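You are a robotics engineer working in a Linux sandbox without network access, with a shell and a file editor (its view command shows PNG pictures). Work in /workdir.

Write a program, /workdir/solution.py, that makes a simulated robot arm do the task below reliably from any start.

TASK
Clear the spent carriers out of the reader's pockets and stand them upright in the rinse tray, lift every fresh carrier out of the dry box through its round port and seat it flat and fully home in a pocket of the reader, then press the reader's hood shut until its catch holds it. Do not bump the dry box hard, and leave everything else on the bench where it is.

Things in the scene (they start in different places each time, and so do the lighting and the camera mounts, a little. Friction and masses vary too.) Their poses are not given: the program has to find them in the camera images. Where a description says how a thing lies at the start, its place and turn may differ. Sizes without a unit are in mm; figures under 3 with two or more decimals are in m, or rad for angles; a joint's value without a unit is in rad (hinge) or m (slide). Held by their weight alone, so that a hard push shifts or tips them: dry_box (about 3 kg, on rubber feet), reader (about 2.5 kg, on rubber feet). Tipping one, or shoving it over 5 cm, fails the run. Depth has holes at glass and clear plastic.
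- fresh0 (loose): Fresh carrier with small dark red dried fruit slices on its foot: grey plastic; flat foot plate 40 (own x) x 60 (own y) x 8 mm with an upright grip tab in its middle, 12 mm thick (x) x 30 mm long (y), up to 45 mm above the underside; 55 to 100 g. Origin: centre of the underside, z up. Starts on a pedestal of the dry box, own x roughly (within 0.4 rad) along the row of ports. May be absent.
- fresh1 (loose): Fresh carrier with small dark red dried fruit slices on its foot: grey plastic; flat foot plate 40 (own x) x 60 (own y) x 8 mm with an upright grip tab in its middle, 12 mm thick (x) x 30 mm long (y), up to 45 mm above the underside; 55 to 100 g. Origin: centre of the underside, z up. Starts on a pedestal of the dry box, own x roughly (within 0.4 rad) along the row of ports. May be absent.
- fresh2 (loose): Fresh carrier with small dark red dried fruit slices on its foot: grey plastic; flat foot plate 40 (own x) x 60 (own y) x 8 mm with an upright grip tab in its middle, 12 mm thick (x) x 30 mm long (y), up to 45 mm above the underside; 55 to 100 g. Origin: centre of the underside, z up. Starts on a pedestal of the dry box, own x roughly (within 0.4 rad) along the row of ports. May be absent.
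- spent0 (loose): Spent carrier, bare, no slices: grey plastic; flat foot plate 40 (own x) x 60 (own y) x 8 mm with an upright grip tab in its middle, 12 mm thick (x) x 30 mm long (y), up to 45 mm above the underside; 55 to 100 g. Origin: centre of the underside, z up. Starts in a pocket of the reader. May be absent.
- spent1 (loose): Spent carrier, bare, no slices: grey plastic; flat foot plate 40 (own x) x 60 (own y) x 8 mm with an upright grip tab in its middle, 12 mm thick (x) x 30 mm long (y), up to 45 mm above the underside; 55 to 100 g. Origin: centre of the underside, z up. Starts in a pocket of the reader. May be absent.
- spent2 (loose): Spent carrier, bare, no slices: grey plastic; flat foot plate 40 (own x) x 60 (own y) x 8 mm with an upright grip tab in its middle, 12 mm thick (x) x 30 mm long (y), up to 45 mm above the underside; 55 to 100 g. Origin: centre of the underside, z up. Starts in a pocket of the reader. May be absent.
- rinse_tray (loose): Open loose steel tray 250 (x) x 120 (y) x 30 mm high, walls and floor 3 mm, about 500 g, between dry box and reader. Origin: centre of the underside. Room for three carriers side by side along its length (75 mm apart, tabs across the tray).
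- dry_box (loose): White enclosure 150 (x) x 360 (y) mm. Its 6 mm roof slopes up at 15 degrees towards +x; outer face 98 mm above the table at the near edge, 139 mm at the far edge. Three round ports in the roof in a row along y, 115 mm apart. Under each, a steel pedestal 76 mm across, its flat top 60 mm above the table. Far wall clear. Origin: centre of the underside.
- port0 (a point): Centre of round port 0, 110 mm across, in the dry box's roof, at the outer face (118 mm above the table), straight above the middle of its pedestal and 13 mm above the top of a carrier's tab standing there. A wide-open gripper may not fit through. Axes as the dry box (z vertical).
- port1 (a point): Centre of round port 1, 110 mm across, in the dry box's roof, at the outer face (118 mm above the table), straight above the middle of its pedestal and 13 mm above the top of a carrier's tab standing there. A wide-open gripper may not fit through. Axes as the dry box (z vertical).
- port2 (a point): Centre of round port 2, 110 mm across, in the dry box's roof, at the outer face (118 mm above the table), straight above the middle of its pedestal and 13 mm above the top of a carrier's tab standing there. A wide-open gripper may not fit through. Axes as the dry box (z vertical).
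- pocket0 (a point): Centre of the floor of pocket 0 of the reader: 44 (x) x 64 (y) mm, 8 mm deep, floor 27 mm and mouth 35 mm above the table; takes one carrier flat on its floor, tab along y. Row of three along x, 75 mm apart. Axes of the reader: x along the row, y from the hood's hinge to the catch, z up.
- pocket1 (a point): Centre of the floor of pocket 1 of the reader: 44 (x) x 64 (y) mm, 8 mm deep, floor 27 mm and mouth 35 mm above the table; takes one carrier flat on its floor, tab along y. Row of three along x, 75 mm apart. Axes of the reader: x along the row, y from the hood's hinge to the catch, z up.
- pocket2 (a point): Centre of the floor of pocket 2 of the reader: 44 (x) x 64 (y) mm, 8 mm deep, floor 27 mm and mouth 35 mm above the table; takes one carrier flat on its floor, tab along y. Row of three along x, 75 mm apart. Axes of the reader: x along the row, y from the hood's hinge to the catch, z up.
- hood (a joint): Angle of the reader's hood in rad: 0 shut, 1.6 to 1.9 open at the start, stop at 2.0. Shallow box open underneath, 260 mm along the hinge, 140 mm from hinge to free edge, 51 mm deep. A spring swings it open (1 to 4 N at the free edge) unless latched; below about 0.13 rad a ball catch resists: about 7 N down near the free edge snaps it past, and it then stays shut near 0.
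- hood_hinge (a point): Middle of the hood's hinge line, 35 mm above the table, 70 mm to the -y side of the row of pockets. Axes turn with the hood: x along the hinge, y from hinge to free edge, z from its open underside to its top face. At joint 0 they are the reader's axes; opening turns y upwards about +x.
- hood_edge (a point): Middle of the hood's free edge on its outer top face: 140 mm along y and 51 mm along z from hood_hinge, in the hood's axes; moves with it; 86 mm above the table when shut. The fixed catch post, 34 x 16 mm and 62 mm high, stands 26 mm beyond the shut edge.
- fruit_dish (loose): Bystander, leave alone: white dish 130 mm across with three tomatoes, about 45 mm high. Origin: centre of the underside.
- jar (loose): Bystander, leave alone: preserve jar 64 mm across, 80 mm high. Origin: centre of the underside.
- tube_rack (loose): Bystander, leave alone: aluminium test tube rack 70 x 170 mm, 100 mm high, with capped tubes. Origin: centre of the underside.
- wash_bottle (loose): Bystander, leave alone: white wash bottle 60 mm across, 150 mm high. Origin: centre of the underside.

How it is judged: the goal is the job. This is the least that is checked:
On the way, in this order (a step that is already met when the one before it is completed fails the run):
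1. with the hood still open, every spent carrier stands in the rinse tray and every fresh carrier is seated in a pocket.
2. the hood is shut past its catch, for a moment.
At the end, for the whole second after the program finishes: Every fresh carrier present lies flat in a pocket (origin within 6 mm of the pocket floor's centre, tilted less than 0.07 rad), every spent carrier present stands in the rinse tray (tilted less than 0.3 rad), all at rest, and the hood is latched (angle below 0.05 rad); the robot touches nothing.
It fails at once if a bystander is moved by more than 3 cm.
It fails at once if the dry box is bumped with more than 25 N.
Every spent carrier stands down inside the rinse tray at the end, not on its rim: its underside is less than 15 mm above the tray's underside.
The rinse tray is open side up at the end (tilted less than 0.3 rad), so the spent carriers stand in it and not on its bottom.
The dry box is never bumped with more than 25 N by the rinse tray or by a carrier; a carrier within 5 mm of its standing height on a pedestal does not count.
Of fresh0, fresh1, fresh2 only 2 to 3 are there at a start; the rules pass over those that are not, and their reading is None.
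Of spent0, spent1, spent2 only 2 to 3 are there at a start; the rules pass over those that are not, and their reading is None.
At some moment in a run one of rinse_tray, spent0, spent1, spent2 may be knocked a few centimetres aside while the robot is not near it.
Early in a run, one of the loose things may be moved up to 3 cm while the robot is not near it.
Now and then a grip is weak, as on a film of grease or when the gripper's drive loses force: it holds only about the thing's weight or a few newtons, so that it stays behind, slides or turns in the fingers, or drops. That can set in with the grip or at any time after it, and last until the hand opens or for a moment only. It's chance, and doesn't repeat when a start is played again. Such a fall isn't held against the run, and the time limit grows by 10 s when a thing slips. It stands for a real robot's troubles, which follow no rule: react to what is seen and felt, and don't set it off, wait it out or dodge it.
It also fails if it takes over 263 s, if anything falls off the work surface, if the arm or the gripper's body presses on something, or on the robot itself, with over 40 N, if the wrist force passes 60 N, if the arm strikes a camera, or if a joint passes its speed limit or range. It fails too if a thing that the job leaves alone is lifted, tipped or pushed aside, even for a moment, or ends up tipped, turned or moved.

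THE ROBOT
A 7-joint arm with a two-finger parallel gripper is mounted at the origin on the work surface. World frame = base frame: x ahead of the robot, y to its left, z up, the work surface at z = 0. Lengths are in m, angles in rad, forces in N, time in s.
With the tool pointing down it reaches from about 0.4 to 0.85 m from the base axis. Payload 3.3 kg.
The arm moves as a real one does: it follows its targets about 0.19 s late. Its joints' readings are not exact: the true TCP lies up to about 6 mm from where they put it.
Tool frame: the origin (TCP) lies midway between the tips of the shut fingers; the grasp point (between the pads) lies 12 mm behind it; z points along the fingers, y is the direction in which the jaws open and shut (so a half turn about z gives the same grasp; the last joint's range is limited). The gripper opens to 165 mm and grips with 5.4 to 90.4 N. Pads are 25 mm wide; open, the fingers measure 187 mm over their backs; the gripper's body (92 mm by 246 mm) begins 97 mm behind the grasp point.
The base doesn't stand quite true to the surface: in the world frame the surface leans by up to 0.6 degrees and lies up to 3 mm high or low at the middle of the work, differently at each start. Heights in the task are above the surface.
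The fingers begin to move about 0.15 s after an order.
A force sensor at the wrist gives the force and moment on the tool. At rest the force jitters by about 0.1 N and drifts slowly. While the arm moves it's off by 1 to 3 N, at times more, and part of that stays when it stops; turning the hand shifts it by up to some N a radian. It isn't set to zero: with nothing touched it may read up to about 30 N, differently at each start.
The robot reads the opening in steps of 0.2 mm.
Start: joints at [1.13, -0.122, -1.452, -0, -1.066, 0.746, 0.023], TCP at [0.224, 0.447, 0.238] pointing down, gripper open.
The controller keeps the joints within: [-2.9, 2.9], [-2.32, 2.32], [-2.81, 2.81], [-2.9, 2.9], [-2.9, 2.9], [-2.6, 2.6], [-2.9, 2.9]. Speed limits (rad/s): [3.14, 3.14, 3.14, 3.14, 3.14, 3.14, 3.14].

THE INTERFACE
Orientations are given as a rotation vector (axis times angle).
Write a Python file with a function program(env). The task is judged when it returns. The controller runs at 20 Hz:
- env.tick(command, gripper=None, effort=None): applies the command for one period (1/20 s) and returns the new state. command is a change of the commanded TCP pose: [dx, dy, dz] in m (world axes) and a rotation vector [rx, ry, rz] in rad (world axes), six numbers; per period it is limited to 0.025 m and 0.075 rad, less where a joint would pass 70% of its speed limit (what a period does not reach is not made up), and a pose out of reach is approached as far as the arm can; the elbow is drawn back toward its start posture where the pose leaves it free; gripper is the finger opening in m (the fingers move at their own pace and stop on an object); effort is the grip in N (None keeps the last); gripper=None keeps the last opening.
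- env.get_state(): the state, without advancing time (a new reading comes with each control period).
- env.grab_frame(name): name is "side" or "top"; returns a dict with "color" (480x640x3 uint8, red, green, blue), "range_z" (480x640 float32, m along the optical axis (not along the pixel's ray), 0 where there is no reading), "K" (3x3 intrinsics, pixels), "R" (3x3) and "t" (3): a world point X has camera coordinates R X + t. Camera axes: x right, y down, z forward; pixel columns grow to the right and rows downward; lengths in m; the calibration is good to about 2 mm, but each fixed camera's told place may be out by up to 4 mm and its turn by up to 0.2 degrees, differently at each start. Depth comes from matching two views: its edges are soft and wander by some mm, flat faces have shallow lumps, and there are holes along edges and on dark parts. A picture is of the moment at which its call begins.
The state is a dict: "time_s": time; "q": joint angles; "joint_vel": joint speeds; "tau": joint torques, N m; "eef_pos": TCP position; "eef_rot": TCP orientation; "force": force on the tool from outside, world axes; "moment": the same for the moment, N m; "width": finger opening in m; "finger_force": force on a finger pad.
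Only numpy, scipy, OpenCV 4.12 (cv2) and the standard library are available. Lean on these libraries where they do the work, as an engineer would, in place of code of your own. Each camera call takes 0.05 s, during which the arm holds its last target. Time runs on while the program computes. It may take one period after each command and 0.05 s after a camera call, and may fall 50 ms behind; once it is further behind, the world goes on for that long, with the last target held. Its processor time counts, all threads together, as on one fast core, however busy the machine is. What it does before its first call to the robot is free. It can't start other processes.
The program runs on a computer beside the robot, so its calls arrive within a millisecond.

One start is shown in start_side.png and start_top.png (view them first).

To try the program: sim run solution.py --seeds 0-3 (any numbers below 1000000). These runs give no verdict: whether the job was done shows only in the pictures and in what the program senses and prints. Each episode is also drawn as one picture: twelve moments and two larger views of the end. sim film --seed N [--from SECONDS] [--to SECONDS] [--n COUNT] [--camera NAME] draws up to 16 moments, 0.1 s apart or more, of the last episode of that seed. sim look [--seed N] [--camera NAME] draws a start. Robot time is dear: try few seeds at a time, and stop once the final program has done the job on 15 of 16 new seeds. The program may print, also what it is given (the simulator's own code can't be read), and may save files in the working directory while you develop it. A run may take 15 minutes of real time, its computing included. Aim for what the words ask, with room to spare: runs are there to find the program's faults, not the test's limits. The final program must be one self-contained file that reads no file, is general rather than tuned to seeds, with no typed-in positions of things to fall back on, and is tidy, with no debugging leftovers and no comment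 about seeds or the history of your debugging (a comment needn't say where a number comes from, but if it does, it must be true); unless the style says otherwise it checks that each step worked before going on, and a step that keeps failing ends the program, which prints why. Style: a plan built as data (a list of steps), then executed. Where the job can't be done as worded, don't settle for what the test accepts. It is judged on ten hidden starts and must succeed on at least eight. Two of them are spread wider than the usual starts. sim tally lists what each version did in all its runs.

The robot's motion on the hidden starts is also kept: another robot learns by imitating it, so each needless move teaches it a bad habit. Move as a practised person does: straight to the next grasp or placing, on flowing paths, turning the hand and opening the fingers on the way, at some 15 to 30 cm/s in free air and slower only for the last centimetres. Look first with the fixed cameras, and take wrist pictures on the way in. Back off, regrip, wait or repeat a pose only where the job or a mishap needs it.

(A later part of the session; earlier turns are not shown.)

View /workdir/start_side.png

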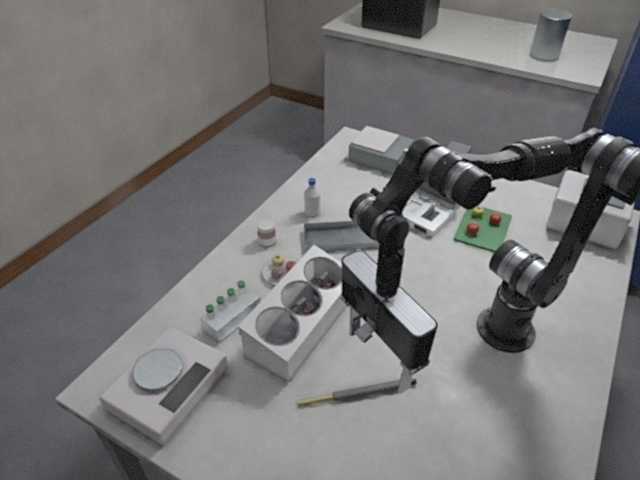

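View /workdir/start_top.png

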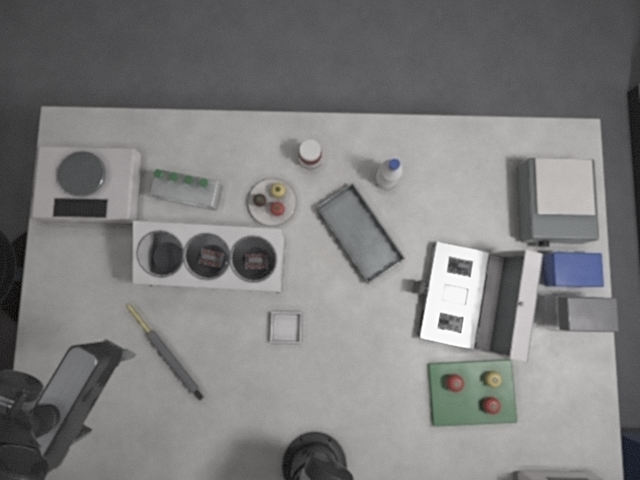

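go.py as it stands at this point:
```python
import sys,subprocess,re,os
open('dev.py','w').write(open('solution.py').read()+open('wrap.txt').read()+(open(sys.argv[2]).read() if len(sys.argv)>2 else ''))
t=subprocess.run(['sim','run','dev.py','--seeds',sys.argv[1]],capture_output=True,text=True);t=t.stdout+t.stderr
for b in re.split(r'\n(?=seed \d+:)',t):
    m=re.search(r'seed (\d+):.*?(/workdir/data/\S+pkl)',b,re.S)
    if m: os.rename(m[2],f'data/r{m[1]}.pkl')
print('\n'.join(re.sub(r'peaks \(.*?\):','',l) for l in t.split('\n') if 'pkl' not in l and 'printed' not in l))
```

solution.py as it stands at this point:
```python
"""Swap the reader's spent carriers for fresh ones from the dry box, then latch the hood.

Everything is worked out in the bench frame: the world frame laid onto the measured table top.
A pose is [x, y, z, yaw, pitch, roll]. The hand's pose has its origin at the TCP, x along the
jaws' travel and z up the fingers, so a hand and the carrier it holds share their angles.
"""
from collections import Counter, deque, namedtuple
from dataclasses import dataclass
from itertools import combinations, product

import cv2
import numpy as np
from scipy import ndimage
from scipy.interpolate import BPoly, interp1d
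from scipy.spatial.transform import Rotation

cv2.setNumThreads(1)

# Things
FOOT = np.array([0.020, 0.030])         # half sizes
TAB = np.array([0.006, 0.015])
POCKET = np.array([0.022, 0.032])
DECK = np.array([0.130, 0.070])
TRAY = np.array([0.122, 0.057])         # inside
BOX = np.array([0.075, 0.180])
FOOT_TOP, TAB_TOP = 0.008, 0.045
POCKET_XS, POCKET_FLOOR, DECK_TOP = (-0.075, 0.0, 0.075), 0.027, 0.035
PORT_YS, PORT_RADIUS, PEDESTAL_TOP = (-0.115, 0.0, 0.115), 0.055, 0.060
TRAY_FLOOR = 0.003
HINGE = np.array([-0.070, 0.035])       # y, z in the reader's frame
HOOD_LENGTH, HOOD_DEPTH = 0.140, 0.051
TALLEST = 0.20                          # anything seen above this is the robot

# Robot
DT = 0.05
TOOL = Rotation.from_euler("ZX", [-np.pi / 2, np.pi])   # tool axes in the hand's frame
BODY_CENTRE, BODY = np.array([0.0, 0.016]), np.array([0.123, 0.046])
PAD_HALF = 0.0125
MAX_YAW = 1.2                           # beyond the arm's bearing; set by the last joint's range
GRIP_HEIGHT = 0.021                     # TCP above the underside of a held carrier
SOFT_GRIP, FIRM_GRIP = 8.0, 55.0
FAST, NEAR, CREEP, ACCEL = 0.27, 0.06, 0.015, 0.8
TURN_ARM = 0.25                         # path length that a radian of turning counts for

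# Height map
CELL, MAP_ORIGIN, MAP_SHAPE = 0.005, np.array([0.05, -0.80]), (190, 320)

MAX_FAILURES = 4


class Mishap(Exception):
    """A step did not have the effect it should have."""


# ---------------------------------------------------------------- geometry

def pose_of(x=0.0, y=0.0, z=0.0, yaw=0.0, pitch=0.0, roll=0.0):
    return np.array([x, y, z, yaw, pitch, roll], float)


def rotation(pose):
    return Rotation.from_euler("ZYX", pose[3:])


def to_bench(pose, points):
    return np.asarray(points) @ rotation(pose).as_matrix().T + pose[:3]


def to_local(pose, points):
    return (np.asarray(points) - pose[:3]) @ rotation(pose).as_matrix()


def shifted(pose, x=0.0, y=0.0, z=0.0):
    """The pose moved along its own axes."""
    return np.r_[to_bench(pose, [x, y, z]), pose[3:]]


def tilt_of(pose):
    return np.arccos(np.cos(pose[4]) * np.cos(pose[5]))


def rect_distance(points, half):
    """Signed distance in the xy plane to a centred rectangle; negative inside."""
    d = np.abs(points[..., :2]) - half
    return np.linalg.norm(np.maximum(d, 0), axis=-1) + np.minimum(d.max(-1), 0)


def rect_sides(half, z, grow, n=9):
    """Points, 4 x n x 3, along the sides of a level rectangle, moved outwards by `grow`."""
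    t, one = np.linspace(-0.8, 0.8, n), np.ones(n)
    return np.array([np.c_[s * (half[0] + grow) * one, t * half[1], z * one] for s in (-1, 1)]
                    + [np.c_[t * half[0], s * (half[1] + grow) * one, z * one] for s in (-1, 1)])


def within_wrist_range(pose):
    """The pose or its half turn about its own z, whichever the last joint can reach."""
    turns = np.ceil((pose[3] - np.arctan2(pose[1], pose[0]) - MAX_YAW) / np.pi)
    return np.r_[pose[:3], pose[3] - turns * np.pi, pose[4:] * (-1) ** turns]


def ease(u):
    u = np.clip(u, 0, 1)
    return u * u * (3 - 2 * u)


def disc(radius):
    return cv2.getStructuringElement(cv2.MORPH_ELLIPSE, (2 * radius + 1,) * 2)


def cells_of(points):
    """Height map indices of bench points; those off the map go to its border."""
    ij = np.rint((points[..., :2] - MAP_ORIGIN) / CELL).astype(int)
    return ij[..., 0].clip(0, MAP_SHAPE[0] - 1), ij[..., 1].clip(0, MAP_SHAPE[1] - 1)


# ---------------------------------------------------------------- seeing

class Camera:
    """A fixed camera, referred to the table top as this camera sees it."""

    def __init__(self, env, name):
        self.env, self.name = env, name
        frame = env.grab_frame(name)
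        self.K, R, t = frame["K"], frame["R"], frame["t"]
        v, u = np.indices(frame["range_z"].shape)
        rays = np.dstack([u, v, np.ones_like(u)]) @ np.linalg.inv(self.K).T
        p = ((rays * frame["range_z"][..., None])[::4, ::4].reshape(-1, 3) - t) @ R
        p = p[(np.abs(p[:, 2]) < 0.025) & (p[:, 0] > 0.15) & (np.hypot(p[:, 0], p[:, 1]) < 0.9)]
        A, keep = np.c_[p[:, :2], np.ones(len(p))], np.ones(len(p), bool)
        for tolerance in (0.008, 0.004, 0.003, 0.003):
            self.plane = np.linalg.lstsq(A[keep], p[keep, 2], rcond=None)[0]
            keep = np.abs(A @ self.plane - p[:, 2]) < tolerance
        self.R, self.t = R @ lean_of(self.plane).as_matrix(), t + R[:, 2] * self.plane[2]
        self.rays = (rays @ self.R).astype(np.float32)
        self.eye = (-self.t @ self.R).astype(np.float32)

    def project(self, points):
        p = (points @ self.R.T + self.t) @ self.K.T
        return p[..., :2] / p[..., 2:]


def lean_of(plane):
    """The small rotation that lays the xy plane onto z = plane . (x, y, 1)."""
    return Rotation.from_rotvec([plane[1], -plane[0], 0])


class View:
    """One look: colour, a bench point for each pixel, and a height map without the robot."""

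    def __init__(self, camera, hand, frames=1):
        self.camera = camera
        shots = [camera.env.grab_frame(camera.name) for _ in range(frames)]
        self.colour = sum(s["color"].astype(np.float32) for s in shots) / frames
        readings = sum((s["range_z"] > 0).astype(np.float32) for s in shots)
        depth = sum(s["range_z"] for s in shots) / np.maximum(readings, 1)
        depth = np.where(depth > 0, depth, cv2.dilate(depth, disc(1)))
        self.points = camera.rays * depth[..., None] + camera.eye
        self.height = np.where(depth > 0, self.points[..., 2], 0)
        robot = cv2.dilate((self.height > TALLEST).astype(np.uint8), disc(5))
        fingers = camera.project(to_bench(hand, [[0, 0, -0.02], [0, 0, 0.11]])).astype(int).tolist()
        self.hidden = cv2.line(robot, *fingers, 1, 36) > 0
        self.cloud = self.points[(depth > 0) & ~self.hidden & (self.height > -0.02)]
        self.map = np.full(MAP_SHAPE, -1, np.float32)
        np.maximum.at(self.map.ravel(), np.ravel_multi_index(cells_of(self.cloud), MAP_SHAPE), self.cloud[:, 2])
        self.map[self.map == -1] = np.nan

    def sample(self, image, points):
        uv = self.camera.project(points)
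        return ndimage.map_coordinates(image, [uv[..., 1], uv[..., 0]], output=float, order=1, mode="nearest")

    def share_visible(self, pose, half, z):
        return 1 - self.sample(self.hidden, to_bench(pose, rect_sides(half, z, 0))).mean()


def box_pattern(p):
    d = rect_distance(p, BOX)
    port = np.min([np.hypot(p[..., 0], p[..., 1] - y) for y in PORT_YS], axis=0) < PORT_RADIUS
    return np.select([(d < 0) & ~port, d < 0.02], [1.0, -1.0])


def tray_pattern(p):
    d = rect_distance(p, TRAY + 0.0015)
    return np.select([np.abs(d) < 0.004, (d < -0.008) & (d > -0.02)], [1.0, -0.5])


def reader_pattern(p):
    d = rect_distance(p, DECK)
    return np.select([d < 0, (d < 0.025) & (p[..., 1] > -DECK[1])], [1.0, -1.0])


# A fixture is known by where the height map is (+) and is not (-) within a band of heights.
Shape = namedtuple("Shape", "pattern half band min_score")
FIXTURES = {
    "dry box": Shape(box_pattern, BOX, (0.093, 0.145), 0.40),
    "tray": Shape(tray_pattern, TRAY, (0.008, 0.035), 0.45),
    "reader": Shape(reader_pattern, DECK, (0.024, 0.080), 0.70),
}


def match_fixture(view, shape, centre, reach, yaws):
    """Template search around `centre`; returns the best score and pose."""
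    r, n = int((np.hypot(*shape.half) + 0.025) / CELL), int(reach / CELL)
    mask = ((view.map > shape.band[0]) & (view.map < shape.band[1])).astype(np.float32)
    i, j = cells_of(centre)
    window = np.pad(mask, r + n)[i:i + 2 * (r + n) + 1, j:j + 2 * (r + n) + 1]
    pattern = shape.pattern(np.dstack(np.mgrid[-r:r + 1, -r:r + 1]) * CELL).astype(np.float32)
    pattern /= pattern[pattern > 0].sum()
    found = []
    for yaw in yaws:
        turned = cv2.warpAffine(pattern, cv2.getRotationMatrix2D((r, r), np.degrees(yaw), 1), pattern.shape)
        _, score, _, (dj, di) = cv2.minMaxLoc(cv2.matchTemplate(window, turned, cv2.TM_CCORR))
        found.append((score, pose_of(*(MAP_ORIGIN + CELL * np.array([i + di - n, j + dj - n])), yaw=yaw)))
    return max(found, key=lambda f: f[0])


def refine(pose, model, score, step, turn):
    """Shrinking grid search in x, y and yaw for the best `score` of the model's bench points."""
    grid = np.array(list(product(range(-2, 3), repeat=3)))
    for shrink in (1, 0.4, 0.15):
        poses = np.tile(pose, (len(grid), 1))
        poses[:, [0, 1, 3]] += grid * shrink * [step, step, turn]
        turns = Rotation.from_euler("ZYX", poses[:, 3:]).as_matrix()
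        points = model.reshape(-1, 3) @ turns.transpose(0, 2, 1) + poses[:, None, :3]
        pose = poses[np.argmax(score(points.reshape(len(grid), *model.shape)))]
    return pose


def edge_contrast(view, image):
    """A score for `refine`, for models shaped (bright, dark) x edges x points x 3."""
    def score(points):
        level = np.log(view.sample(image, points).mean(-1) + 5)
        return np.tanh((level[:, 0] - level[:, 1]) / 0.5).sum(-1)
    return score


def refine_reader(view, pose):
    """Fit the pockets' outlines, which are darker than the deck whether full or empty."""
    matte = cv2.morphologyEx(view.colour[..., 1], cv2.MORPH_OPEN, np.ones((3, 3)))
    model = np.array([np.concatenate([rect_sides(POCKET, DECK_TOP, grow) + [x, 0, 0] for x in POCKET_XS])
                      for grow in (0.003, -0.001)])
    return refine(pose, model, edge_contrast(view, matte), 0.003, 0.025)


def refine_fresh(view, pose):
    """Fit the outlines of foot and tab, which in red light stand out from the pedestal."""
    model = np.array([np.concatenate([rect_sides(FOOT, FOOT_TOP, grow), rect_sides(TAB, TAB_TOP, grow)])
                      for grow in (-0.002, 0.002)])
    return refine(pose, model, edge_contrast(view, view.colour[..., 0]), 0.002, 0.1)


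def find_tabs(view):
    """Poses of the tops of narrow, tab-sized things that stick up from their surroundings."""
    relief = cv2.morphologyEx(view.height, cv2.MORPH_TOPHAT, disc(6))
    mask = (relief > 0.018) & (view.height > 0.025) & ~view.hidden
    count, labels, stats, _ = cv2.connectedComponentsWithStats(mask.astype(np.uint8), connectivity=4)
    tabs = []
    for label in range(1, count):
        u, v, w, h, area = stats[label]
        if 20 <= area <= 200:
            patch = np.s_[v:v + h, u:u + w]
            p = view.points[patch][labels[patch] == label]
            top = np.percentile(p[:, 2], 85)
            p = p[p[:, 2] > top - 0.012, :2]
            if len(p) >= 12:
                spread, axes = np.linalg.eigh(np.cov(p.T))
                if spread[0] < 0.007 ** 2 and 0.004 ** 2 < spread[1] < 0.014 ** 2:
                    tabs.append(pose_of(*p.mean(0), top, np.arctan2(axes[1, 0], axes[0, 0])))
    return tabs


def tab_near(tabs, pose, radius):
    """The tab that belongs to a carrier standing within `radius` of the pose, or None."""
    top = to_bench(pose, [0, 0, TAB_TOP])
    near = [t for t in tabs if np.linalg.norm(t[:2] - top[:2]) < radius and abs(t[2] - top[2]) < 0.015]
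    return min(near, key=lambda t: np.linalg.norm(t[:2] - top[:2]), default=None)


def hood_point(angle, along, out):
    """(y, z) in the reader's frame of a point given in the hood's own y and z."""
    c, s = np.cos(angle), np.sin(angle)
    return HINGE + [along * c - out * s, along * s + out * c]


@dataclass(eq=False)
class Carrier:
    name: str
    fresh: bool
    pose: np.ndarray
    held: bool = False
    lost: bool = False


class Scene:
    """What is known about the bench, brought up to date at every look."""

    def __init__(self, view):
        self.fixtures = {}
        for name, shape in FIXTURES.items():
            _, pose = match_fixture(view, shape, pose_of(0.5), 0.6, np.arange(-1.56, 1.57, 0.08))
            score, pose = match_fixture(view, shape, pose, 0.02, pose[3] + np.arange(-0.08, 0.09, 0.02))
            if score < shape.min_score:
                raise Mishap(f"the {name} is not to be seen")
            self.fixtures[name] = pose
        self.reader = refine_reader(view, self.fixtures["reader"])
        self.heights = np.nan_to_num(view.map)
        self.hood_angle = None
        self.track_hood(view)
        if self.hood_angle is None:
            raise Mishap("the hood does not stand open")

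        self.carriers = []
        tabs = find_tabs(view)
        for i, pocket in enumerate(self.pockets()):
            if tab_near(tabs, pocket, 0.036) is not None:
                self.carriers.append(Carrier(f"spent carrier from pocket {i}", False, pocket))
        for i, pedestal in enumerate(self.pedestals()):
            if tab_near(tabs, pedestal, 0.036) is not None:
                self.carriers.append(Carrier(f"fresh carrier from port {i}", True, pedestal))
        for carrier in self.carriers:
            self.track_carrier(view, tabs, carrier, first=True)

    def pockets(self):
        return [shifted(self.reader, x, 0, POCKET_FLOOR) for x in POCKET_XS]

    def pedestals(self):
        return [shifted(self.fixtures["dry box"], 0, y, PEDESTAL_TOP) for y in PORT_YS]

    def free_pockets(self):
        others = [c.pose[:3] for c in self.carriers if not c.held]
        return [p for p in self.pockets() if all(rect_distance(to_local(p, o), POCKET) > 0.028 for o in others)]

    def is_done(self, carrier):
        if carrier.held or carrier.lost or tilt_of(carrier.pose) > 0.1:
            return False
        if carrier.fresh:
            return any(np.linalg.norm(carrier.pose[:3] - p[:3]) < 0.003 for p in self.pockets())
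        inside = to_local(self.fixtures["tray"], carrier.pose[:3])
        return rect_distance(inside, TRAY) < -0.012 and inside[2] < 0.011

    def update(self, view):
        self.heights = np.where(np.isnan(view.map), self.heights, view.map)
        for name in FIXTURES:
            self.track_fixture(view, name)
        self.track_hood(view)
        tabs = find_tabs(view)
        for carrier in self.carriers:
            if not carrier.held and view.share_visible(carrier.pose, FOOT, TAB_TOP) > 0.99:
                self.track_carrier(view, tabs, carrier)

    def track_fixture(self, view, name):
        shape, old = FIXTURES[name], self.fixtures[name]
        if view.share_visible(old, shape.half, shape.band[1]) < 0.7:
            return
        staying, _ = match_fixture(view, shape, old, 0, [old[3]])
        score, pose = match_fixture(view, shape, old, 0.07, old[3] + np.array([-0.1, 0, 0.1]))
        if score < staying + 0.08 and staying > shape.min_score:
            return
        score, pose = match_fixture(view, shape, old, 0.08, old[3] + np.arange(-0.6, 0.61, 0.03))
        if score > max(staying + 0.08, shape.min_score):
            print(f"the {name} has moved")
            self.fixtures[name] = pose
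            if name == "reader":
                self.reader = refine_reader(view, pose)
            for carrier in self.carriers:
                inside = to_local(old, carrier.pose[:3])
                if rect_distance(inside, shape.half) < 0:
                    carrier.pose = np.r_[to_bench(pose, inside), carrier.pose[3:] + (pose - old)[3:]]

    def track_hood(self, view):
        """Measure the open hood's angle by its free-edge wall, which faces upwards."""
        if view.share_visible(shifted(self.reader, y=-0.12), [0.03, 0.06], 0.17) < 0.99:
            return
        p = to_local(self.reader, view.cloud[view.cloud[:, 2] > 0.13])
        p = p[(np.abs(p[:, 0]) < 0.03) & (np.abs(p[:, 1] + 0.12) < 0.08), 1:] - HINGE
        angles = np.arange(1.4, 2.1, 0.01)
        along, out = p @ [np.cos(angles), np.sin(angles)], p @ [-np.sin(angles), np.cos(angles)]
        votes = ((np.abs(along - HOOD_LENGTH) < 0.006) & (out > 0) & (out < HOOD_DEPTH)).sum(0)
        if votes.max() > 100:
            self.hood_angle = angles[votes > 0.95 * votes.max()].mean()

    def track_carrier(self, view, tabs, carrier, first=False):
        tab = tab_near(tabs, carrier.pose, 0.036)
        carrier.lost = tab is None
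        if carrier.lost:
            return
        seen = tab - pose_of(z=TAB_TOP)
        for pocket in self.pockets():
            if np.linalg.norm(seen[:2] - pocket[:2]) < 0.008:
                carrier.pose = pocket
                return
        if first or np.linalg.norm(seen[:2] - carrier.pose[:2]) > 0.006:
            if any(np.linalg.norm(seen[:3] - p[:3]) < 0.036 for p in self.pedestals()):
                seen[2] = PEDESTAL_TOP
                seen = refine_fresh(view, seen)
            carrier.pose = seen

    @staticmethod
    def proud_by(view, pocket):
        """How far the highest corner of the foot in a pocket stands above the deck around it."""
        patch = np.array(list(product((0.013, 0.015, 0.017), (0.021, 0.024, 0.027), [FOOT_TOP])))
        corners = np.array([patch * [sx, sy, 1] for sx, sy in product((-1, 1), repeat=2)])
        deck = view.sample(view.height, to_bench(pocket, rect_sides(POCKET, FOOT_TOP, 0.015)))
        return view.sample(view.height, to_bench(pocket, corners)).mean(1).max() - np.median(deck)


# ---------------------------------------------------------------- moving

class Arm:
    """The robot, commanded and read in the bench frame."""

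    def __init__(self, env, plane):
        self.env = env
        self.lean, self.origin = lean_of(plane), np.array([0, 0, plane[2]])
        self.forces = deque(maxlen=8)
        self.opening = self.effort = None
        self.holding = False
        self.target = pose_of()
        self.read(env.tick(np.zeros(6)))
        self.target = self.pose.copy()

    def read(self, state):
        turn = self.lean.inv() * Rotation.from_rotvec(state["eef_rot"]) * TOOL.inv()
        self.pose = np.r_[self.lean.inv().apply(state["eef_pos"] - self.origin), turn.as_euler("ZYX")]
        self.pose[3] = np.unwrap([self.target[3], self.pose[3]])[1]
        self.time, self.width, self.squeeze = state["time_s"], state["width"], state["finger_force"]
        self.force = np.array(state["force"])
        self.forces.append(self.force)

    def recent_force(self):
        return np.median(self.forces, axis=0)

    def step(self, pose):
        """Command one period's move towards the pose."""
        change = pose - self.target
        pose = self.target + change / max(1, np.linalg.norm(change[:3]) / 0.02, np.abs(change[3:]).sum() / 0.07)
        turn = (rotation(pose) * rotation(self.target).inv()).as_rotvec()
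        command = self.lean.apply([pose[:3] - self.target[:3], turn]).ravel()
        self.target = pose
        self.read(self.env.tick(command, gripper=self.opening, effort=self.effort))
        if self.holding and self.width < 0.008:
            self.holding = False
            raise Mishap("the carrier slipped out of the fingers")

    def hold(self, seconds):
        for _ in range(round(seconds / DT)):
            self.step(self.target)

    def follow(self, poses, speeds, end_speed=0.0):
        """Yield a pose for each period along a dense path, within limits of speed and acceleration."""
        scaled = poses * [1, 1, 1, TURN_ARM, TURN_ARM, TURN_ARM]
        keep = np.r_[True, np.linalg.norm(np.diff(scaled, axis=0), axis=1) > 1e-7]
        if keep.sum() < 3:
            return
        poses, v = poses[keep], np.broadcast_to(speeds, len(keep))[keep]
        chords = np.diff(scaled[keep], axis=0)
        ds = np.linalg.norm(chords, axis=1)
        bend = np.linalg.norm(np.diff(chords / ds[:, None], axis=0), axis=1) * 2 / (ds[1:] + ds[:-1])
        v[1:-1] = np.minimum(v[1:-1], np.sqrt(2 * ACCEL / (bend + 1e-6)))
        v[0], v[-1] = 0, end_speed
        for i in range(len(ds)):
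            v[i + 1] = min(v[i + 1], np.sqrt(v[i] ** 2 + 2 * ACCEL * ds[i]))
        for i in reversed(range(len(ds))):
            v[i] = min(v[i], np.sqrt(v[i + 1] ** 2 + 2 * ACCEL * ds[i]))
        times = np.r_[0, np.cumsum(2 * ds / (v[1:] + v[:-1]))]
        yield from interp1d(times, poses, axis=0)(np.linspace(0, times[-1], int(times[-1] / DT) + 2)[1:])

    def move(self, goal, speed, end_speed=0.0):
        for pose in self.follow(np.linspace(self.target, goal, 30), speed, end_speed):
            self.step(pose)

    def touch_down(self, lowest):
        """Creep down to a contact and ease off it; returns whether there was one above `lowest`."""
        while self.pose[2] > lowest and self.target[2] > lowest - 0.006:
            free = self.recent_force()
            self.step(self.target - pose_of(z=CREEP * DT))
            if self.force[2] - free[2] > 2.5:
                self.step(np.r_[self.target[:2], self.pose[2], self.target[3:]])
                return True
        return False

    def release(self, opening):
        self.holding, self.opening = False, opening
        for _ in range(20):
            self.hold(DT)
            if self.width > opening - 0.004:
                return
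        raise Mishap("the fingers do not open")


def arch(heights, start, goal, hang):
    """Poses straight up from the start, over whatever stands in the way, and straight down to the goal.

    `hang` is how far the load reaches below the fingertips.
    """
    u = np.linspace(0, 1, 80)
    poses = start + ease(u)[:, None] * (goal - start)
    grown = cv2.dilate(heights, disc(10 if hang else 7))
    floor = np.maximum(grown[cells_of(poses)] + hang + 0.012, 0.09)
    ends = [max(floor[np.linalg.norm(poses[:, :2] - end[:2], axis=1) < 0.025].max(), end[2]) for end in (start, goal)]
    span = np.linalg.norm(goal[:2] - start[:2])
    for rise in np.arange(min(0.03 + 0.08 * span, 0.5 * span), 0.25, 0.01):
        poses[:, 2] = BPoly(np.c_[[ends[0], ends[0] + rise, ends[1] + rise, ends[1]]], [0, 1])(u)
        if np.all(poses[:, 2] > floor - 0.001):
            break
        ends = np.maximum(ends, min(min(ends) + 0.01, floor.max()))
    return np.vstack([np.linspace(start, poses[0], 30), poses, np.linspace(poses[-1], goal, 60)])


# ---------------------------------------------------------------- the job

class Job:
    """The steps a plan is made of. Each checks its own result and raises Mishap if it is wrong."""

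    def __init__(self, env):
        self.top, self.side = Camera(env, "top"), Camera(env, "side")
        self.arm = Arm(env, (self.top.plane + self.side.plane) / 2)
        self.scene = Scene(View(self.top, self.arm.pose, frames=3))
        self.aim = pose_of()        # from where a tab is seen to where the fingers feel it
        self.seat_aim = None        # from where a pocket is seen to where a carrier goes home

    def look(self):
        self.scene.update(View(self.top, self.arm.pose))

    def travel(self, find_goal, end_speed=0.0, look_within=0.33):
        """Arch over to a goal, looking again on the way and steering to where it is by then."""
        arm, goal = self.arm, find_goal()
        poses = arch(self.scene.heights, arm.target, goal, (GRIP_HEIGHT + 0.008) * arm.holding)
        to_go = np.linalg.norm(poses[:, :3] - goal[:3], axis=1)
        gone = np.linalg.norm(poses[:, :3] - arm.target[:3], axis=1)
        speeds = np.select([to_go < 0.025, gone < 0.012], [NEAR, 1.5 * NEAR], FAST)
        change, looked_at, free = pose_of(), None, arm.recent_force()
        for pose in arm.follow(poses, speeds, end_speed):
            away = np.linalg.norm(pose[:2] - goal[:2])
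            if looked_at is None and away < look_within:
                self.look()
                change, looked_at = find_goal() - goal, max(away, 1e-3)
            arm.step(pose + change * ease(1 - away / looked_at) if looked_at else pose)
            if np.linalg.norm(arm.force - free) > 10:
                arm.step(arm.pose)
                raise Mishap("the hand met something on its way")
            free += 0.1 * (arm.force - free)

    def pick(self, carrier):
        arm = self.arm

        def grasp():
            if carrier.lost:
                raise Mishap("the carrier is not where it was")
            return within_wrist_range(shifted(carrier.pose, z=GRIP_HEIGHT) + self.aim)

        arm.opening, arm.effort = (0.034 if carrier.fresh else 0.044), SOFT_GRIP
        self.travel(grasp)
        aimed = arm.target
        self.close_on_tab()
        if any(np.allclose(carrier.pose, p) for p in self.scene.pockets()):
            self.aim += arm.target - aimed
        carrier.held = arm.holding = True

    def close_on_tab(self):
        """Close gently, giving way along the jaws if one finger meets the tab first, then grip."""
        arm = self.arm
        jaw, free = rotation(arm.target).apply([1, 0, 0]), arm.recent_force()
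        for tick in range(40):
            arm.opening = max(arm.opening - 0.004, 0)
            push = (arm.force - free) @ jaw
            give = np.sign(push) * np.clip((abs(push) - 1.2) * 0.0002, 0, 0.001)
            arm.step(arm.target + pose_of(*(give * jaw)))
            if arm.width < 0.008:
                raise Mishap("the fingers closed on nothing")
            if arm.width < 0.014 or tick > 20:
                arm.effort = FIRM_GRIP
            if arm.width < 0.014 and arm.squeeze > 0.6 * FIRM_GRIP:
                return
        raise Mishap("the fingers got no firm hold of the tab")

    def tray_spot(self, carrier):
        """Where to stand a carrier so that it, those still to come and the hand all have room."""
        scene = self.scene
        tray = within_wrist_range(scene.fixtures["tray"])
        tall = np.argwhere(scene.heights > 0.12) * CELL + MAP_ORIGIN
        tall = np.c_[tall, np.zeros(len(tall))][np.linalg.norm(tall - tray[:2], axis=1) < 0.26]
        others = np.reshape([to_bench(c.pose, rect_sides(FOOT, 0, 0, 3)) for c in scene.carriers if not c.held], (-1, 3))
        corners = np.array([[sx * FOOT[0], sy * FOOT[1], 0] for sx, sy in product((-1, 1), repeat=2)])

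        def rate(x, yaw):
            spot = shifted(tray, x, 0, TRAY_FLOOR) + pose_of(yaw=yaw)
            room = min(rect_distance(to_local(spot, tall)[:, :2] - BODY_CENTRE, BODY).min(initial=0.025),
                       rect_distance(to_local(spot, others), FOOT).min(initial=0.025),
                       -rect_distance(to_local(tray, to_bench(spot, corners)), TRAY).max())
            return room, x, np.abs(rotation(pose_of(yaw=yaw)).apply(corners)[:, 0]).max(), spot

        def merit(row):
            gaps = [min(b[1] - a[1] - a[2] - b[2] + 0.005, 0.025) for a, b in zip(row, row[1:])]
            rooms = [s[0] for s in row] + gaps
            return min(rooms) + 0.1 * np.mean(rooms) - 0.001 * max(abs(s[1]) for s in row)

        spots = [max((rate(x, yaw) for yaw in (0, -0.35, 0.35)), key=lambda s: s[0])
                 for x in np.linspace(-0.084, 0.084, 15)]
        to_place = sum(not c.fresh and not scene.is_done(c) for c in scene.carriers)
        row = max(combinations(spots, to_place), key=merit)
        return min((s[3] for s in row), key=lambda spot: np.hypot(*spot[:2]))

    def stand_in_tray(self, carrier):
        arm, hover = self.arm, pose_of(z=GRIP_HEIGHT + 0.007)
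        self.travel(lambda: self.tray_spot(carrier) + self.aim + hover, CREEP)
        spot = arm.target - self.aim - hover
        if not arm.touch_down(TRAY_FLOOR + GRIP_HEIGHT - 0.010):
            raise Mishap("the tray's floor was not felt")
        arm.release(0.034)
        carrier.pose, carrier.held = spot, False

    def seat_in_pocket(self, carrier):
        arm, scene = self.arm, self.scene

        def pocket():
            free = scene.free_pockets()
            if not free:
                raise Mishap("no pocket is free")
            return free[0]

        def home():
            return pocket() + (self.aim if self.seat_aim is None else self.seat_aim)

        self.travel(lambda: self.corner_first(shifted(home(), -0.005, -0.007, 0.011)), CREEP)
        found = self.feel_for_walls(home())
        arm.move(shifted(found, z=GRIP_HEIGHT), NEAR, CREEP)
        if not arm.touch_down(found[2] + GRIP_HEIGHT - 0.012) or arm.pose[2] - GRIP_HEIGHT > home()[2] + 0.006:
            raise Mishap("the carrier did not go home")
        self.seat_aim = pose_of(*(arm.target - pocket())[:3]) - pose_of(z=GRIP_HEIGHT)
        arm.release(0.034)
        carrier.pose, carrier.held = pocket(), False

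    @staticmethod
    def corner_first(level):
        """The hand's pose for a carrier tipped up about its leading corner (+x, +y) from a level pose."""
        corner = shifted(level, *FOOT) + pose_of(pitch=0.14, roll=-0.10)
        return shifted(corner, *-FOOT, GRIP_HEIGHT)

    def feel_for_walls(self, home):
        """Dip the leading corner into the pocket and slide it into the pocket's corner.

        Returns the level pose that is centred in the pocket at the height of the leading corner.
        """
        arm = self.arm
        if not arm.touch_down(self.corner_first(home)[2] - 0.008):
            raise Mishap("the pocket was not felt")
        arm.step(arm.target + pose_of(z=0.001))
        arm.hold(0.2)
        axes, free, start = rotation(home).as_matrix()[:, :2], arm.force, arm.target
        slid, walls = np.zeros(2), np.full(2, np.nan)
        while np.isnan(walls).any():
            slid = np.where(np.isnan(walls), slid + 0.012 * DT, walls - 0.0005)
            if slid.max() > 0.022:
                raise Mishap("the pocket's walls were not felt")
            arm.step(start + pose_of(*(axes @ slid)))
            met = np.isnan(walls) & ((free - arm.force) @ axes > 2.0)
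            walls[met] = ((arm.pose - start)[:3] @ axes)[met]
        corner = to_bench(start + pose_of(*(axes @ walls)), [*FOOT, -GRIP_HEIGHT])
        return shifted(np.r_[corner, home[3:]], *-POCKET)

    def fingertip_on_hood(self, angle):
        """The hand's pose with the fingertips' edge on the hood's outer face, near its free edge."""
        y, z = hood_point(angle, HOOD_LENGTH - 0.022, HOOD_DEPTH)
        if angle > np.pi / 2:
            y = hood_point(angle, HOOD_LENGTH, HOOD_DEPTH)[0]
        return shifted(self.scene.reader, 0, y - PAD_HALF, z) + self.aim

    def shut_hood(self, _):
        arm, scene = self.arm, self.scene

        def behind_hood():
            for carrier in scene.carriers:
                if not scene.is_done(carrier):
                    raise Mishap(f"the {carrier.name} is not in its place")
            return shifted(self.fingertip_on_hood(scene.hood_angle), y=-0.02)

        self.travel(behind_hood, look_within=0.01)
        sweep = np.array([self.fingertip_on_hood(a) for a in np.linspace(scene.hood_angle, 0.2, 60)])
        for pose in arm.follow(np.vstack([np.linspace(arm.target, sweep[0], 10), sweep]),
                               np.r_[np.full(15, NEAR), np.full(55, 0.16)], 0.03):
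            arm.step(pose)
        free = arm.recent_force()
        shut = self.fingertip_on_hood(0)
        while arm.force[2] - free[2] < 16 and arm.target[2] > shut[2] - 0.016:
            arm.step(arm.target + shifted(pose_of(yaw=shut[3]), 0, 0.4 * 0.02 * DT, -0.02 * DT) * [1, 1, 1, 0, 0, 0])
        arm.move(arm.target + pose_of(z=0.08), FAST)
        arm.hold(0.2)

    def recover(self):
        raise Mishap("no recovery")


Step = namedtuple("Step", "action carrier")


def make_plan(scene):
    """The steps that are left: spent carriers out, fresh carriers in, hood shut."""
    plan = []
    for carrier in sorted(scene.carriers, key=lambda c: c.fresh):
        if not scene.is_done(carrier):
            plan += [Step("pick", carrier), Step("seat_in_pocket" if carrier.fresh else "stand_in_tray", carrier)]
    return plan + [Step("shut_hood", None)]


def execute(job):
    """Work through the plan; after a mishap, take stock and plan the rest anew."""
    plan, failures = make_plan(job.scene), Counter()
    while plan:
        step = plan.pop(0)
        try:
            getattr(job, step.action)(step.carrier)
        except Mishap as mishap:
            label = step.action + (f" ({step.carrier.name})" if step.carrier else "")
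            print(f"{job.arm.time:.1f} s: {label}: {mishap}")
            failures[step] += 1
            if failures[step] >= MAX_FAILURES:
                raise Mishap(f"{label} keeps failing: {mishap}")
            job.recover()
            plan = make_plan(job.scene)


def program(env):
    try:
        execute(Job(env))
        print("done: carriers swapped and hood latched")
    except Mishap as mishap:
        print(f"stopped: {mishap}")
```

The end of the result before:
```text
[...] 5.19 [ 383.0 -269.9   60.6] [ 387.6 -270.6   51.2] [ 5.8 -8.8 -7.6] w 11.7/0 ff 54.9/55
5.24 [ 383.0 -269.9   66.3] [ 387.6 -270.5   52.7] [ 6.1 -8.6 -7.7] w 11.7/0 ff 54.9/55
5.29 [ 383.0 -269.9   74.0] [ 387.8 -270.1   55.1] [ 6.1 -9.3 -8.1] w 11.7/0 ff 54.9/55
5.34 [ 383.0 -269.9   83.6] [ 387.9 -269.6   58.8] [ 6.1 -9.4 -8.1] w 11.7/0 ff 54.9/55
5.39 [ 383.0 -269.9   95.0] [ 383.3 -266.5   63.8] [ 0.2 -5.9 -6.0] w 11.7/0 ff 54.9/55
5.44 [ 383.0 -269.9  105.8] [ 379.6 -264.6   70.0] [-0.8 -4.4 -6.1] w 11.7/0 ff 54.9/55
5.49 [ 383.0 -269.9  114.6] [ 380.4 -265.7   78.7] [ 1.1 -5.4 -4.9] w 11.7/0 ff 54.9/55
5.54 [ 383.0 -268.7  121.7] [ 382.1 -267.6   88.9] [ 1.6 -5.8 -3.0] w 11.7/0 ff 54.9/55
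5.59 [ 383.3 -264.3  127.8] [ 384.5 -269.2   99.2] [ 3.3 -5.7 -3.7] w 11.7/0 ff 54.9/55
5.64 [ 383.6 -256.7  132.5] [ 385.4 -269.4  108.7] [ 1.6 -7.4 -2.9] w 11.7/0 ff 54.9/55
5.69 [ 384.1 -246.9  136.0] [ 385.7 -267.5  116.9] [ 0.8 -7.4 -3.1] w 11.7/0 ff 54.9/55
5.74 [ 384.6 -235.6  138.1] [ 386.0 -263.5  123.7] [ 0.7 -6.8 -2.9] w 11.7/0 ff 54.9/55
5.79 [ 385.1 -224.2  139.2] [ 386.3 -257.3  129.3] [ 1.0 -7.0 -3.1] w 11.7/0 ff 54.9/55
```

```bash
cd /workdir; cp data/r1.pkl data/keep1.pkl; cat > ed.py <<'E'
def between(s,a,b,new):
    i=s.index(a); j=s.index(b,i); return s[:i]+new+s[j:]
def rep(s,a,b):
    assert s.count(a)==1,(s.count(a),a); return s.replace(a,b)
E
python3 - <<'E'
from ed import *
s=open('solution.py').read()
s=between(s,"        self.travel(lambda: self.corner_first","    def fingertip_on_hood",'''        self.travel(lambda: hand_for_corner(shifted(home(), *(POCKET - LEAD_IN), 0.010) + TIPPED), CREEP)
        free = self.slide_into_corner(home())
        self.lay_flat(home(), free)
        felt = arm.pose - pocket()
        self.seat_aim = pose_of(*felt[:2])
        print('    z',round((felt[2]-GRIP_HEIGHT)*1000,1))
        arm.release(0.034)
        carrier.pose, carrier.held = pocket(), False

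    def slide_into_corner(self, home):
        """Dip the foot's low corner into the pocket and slide it up to both walls.

        Returns the force reading from before the first contact.
        """
        arm = self.arm
        free = arm.touch_down(home[2] + GRIP_HEIGHT - 0.003)
        axes, start, level = rotation(home).as_matrix()[:, :2], arm.target, arm.pose[2]
        sliding = np.ones(2, bool)
        while sliding.any():
            if np.linalg.norm((arm.target - start)[:2]) > 0.034:
                raise Mishap("the pocket's walls were not felt")
            force = arm.force - free
            met = sliding & (-force @ axes > 1.8 + 0.7 * max(force[2], 0))
            sliding &= ~met
            slide = axes @ (SLIDE * (DT * sliding - 0.7 * LAG * met))
            arm.step(arm.target + pose_of(*slide[:2], 0.15 * (level - arm.pose[2]) + 3e-5 * force[2]))
        return free

    def lay_flat(self, home, free):
        """Level the carrier about the corner that leans on the walls, then lower it onto the floor."""
        arm = self.arm
        corner = shifted(arm.target, *FOOT, -GRIP_HEIGHT)
        for u in ease(np.linspace(0, 1, 10)[1:]):
            arm.step(hand_for_corner(corner - u * TIPPED))
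        while True:
            force = arm.force - free
            if force[2] > 3 + 0.7 * np.linalg.norm(force[:2]):
                break
            if arm.target[2] < home[2] + GRIP_HEIGHT - 0.014:
                raise Mishap("the pocket's floor was not felt")
            arm.step(arm.target + pose_of(*(1.2e-4 * force[:2]), -CREEP * DT))
        arm.step(arm.target + pose_of(z=CREEP * LAG))
        if arm.pose[2] > home[2] + GRIP_HEIGHT + 0.006:
            raise Mishap("the carrier did not go home")

''')
s=rep(s,"def arch(",'''def hand_for_corner(corner):
    """The hand's pose that gives the (+x, +y) bottom corner of a held carrier this pose."""
    return shifted(corner, *-FOOT, GRIP_HEIGHT)


def arch(''')
s=between(s,"    def touch_down","    def release",'''    def touch_down(self, lowest):
        """Creep down to a contact and ease off; returns the force reading from just before it."""
        while self.pose[2] > lowest and self.target[2] > lowest - 0.006:
            free = self.recent_force()
            self.step(self.target - pose_of(z=CREEP * DT))
            if self.force[2] - free[2] > 2.5:
                self.step(self.target + pose_of(z=CREEP * (LAG + DT)))
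                return free
        raise Mishap("the carrier was not felt to touch down")

''')
s=rep(s,'''        if not arm.touch_down(TRAY_FLOOR + GRIP_HEIGHT - 0.010):
            raise Mishap("the tray's floor was not felt")
''','''        arm.touch_down(TRAY_FLOOR + GRIP_HEIGHT - 0.010)
''')
s=rep(s,"DT = 0.05\n","DT, LAG = 0.05, 0.19\n")
s=rep(s,"FAST, NEAR, CREEP, ACCEL = 0.27, 0.06, 0.015, 0.8\n","FAST, NEAR, SLIDE, CREEP, ACCEL = 0.27, 0.06, 0.02, 0.015, 0.8\nTIPPED = np.array([0, 0, 0, 0, 0.16, -0.12])            # makes the foot's (+x, +y) corner its lowest\nLEAD_IN = np.array([0.008, 0.010])      # that corner enters this far from the pocket's walls\n")
s=rep(s,"            self.aim += arm.target - aimed\n","            jaw = rotation(arm.pose).apply([1, 0, 0]) * [1, 1, 0]\n            self.aim = pose_of(*(jaw * ((arm.pose - carrier.pose)[:3] @ jaw)))\n")
s=rep(s,"        aimed = arm.target\n","")
s=rep(s,'''        raise Mishap("no recovery")''','''        self.arm.release(0.04)
        self.travel(lambda: pose_of(0.25,-0.4,0.22,-0.5),look_within=0)
        self.arm.hold(.3)
        View(self.top,self.arm.pose,3);View(self.side,self.arm.pose,3)
        raise Mishap("no recovery")''')
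open('solution.py','w').write(s)
E
time python3 go.py 2-9
```

```text
seed 2: stopped at 0.00 s: the program stopped with an error, or used up its computing time (0.0 s)
   {'wrist_N': 0.0, 'joint_speed': 0.0}
    Traceback (most recent call last):
      File "/workdir/dev.py", line 764, in <module>
        for _n in ('pick','close_on_tab','stand_in_tray','seat_in_pocket','feel_for_walls','shut_hood','recover'): _trace(_n)
                                                                                                                   ~~~~~~^^^^
      File "/workdir/dev.py", line 758, in _trace
        f=getattr(Job,name)
    AttributeError: type object 'Job' has no attribute 'feel_for_walls'
seed 3: stopped at 0.00 s: the program stopped with an error, or used up its computing time (0.0 s)
   {'wrist_N': 0.0, 'joint_speed': 0.0}
    Traceback (most recent call last):
      File "/workdir/dev.py", line 764, in <module>
        for _n in ('pick','close_on_tab','stand_in_tray','seat_in_pocket','feel_for_walls','shut_hood','recover'): _trace(_n)
                                                                                                                   ~~~~~~^^^^
      File "/workdir/dev.py", line 758, in _trace
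        f=getattr(Job,name)
    AttributeError: type object 'Job' has no attribute 'feel_for_walls'
seed 4: stopped at 0.00 s: the program stopped with an error, or used up its computing time (0.0 s)
   {'wrist_N': 0.0, 'joint_speed': 0.0}
    Traceback (most recent call last):
      File "/workdir/dev.py", line 764, in <module>
        for _n in ('pick','close_on_tab','stand_in_tray','seat_in_pocket','feel_for_walls','shut_hood','recover'): _trace(_n)
                                                                                                                   ~~~~~~^^^^
      File "/workdir/dev.py", line 758, in _trace
        f=getattr(Job,name)
    AttributeError: type object 'Job' has no attribute 'feel_for_walls'
seed 5: stopped at 0.00 s: the program stopped with an error, or used up its computing time (0.0 s)
   {'wrist_N': 0.0, 'joint_speed': 0.0}
    Traceback (most recent call last):
      File "/workdir/dev.py", line 764, in <module>
        for _n in ('pick','close_on_tab','stand_in_tray','seat_in_pocket','feel_for_walls','shut_hood','recover'): _trace(_n)
                                                                                                                   ~~~~~~^^^^
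      File "/workdir/dev.py", line 758, in _trace
        f=getattr(Job,name)
    AttributeError: type object 'Job' has no attribute 'feel_for_walls'
seed 6: stopped at 0.00 s: the program stopped with an error, or used up its computing time (0.0 s)
   {'wrist_N': 0.0, 'joint_speed': 0.0}
    Traceback (most recent call last):
      File "/workdir/dev.py", line 764, in <module>
        for _n in ('pick','close_on_tab','stand_in_tray','seat_in_pocket','feel_for_walls','shut_hood','recover'): _trace(_n)
                                                                                                                   ~~~~~~^^^^
      File "/workdir/dev.py", line 758, in _trace
        f=getattr(Job,name)
    AttributeError: type object 'Job' has no attribute 'feel_for_walls'
seed 7: stopped at 0.00 s: the program stopped with an error, or used up its computing time (0.0 s)
   {'wrist_N': 0.0, 'joint_speed': 0.0}
    Traceback (most recent call last):
      File "/workdir/dev.py", line 764, in <module>
        for _n in ('pick','close_on_tab','stand_in_tray','seat_in_pocket','feel_for_walls','shut_hood','recover'): _trace(_n)
                                                                                                                   ~~~~~~^^^^
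      File "/workdir/dev.py", line 758, in _trace
        f=getattr(Job,name)
    AttributeError: type object 'Job' has no attribute 'feel_for_walls'
seed 8: stopped at 0.00 s: the program stopped with an error, or used up its computing time (0.0 s)
   {'wrist_N': 0.0, 'joint_speed': 0.0}
    Traceback (most recent call last):
      File "/workdir/dev.py", line 764, in <module>
        for _n in ('pick','close_on_tab','stand_in_tray','seat_in_pocket','feel_for_walls','shut_hood','recover'): _trace(_n)
                                                                                                                   ~~~~~~^^^^
      File "/workdir/dev.py", line 758, in _trace
        f=getattr(Job,name)
    AttributeError: type object 'Job' has no attribute 'feel_for_walls'
seed 9: stopped at 0.00 s: the program stopped with an error, or used up its computing time (0.0 s)
   {'wrist_N': 0.0, 'joint_speed': 0.0}
    Traceback (most recent call last):
      File "/workdir/dev.py", line 764, in <module>
        for _n in ('pick','close_on_tab','stand_in_tray','seat_in_pocket','feel_for_walls','shut_hood','recover'): _trace(_n)
                                                                                                                   ~~~~~~^^^^
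      File "/workdir/dev.py", line 758, in _trace
        f=getattr(Job,name)
    AttributeError: type object 'Job' has no attribute 'feel_for_walls'
8 run


real	0m2.800s
user	0m0.058s
sys	0m0.014s
```

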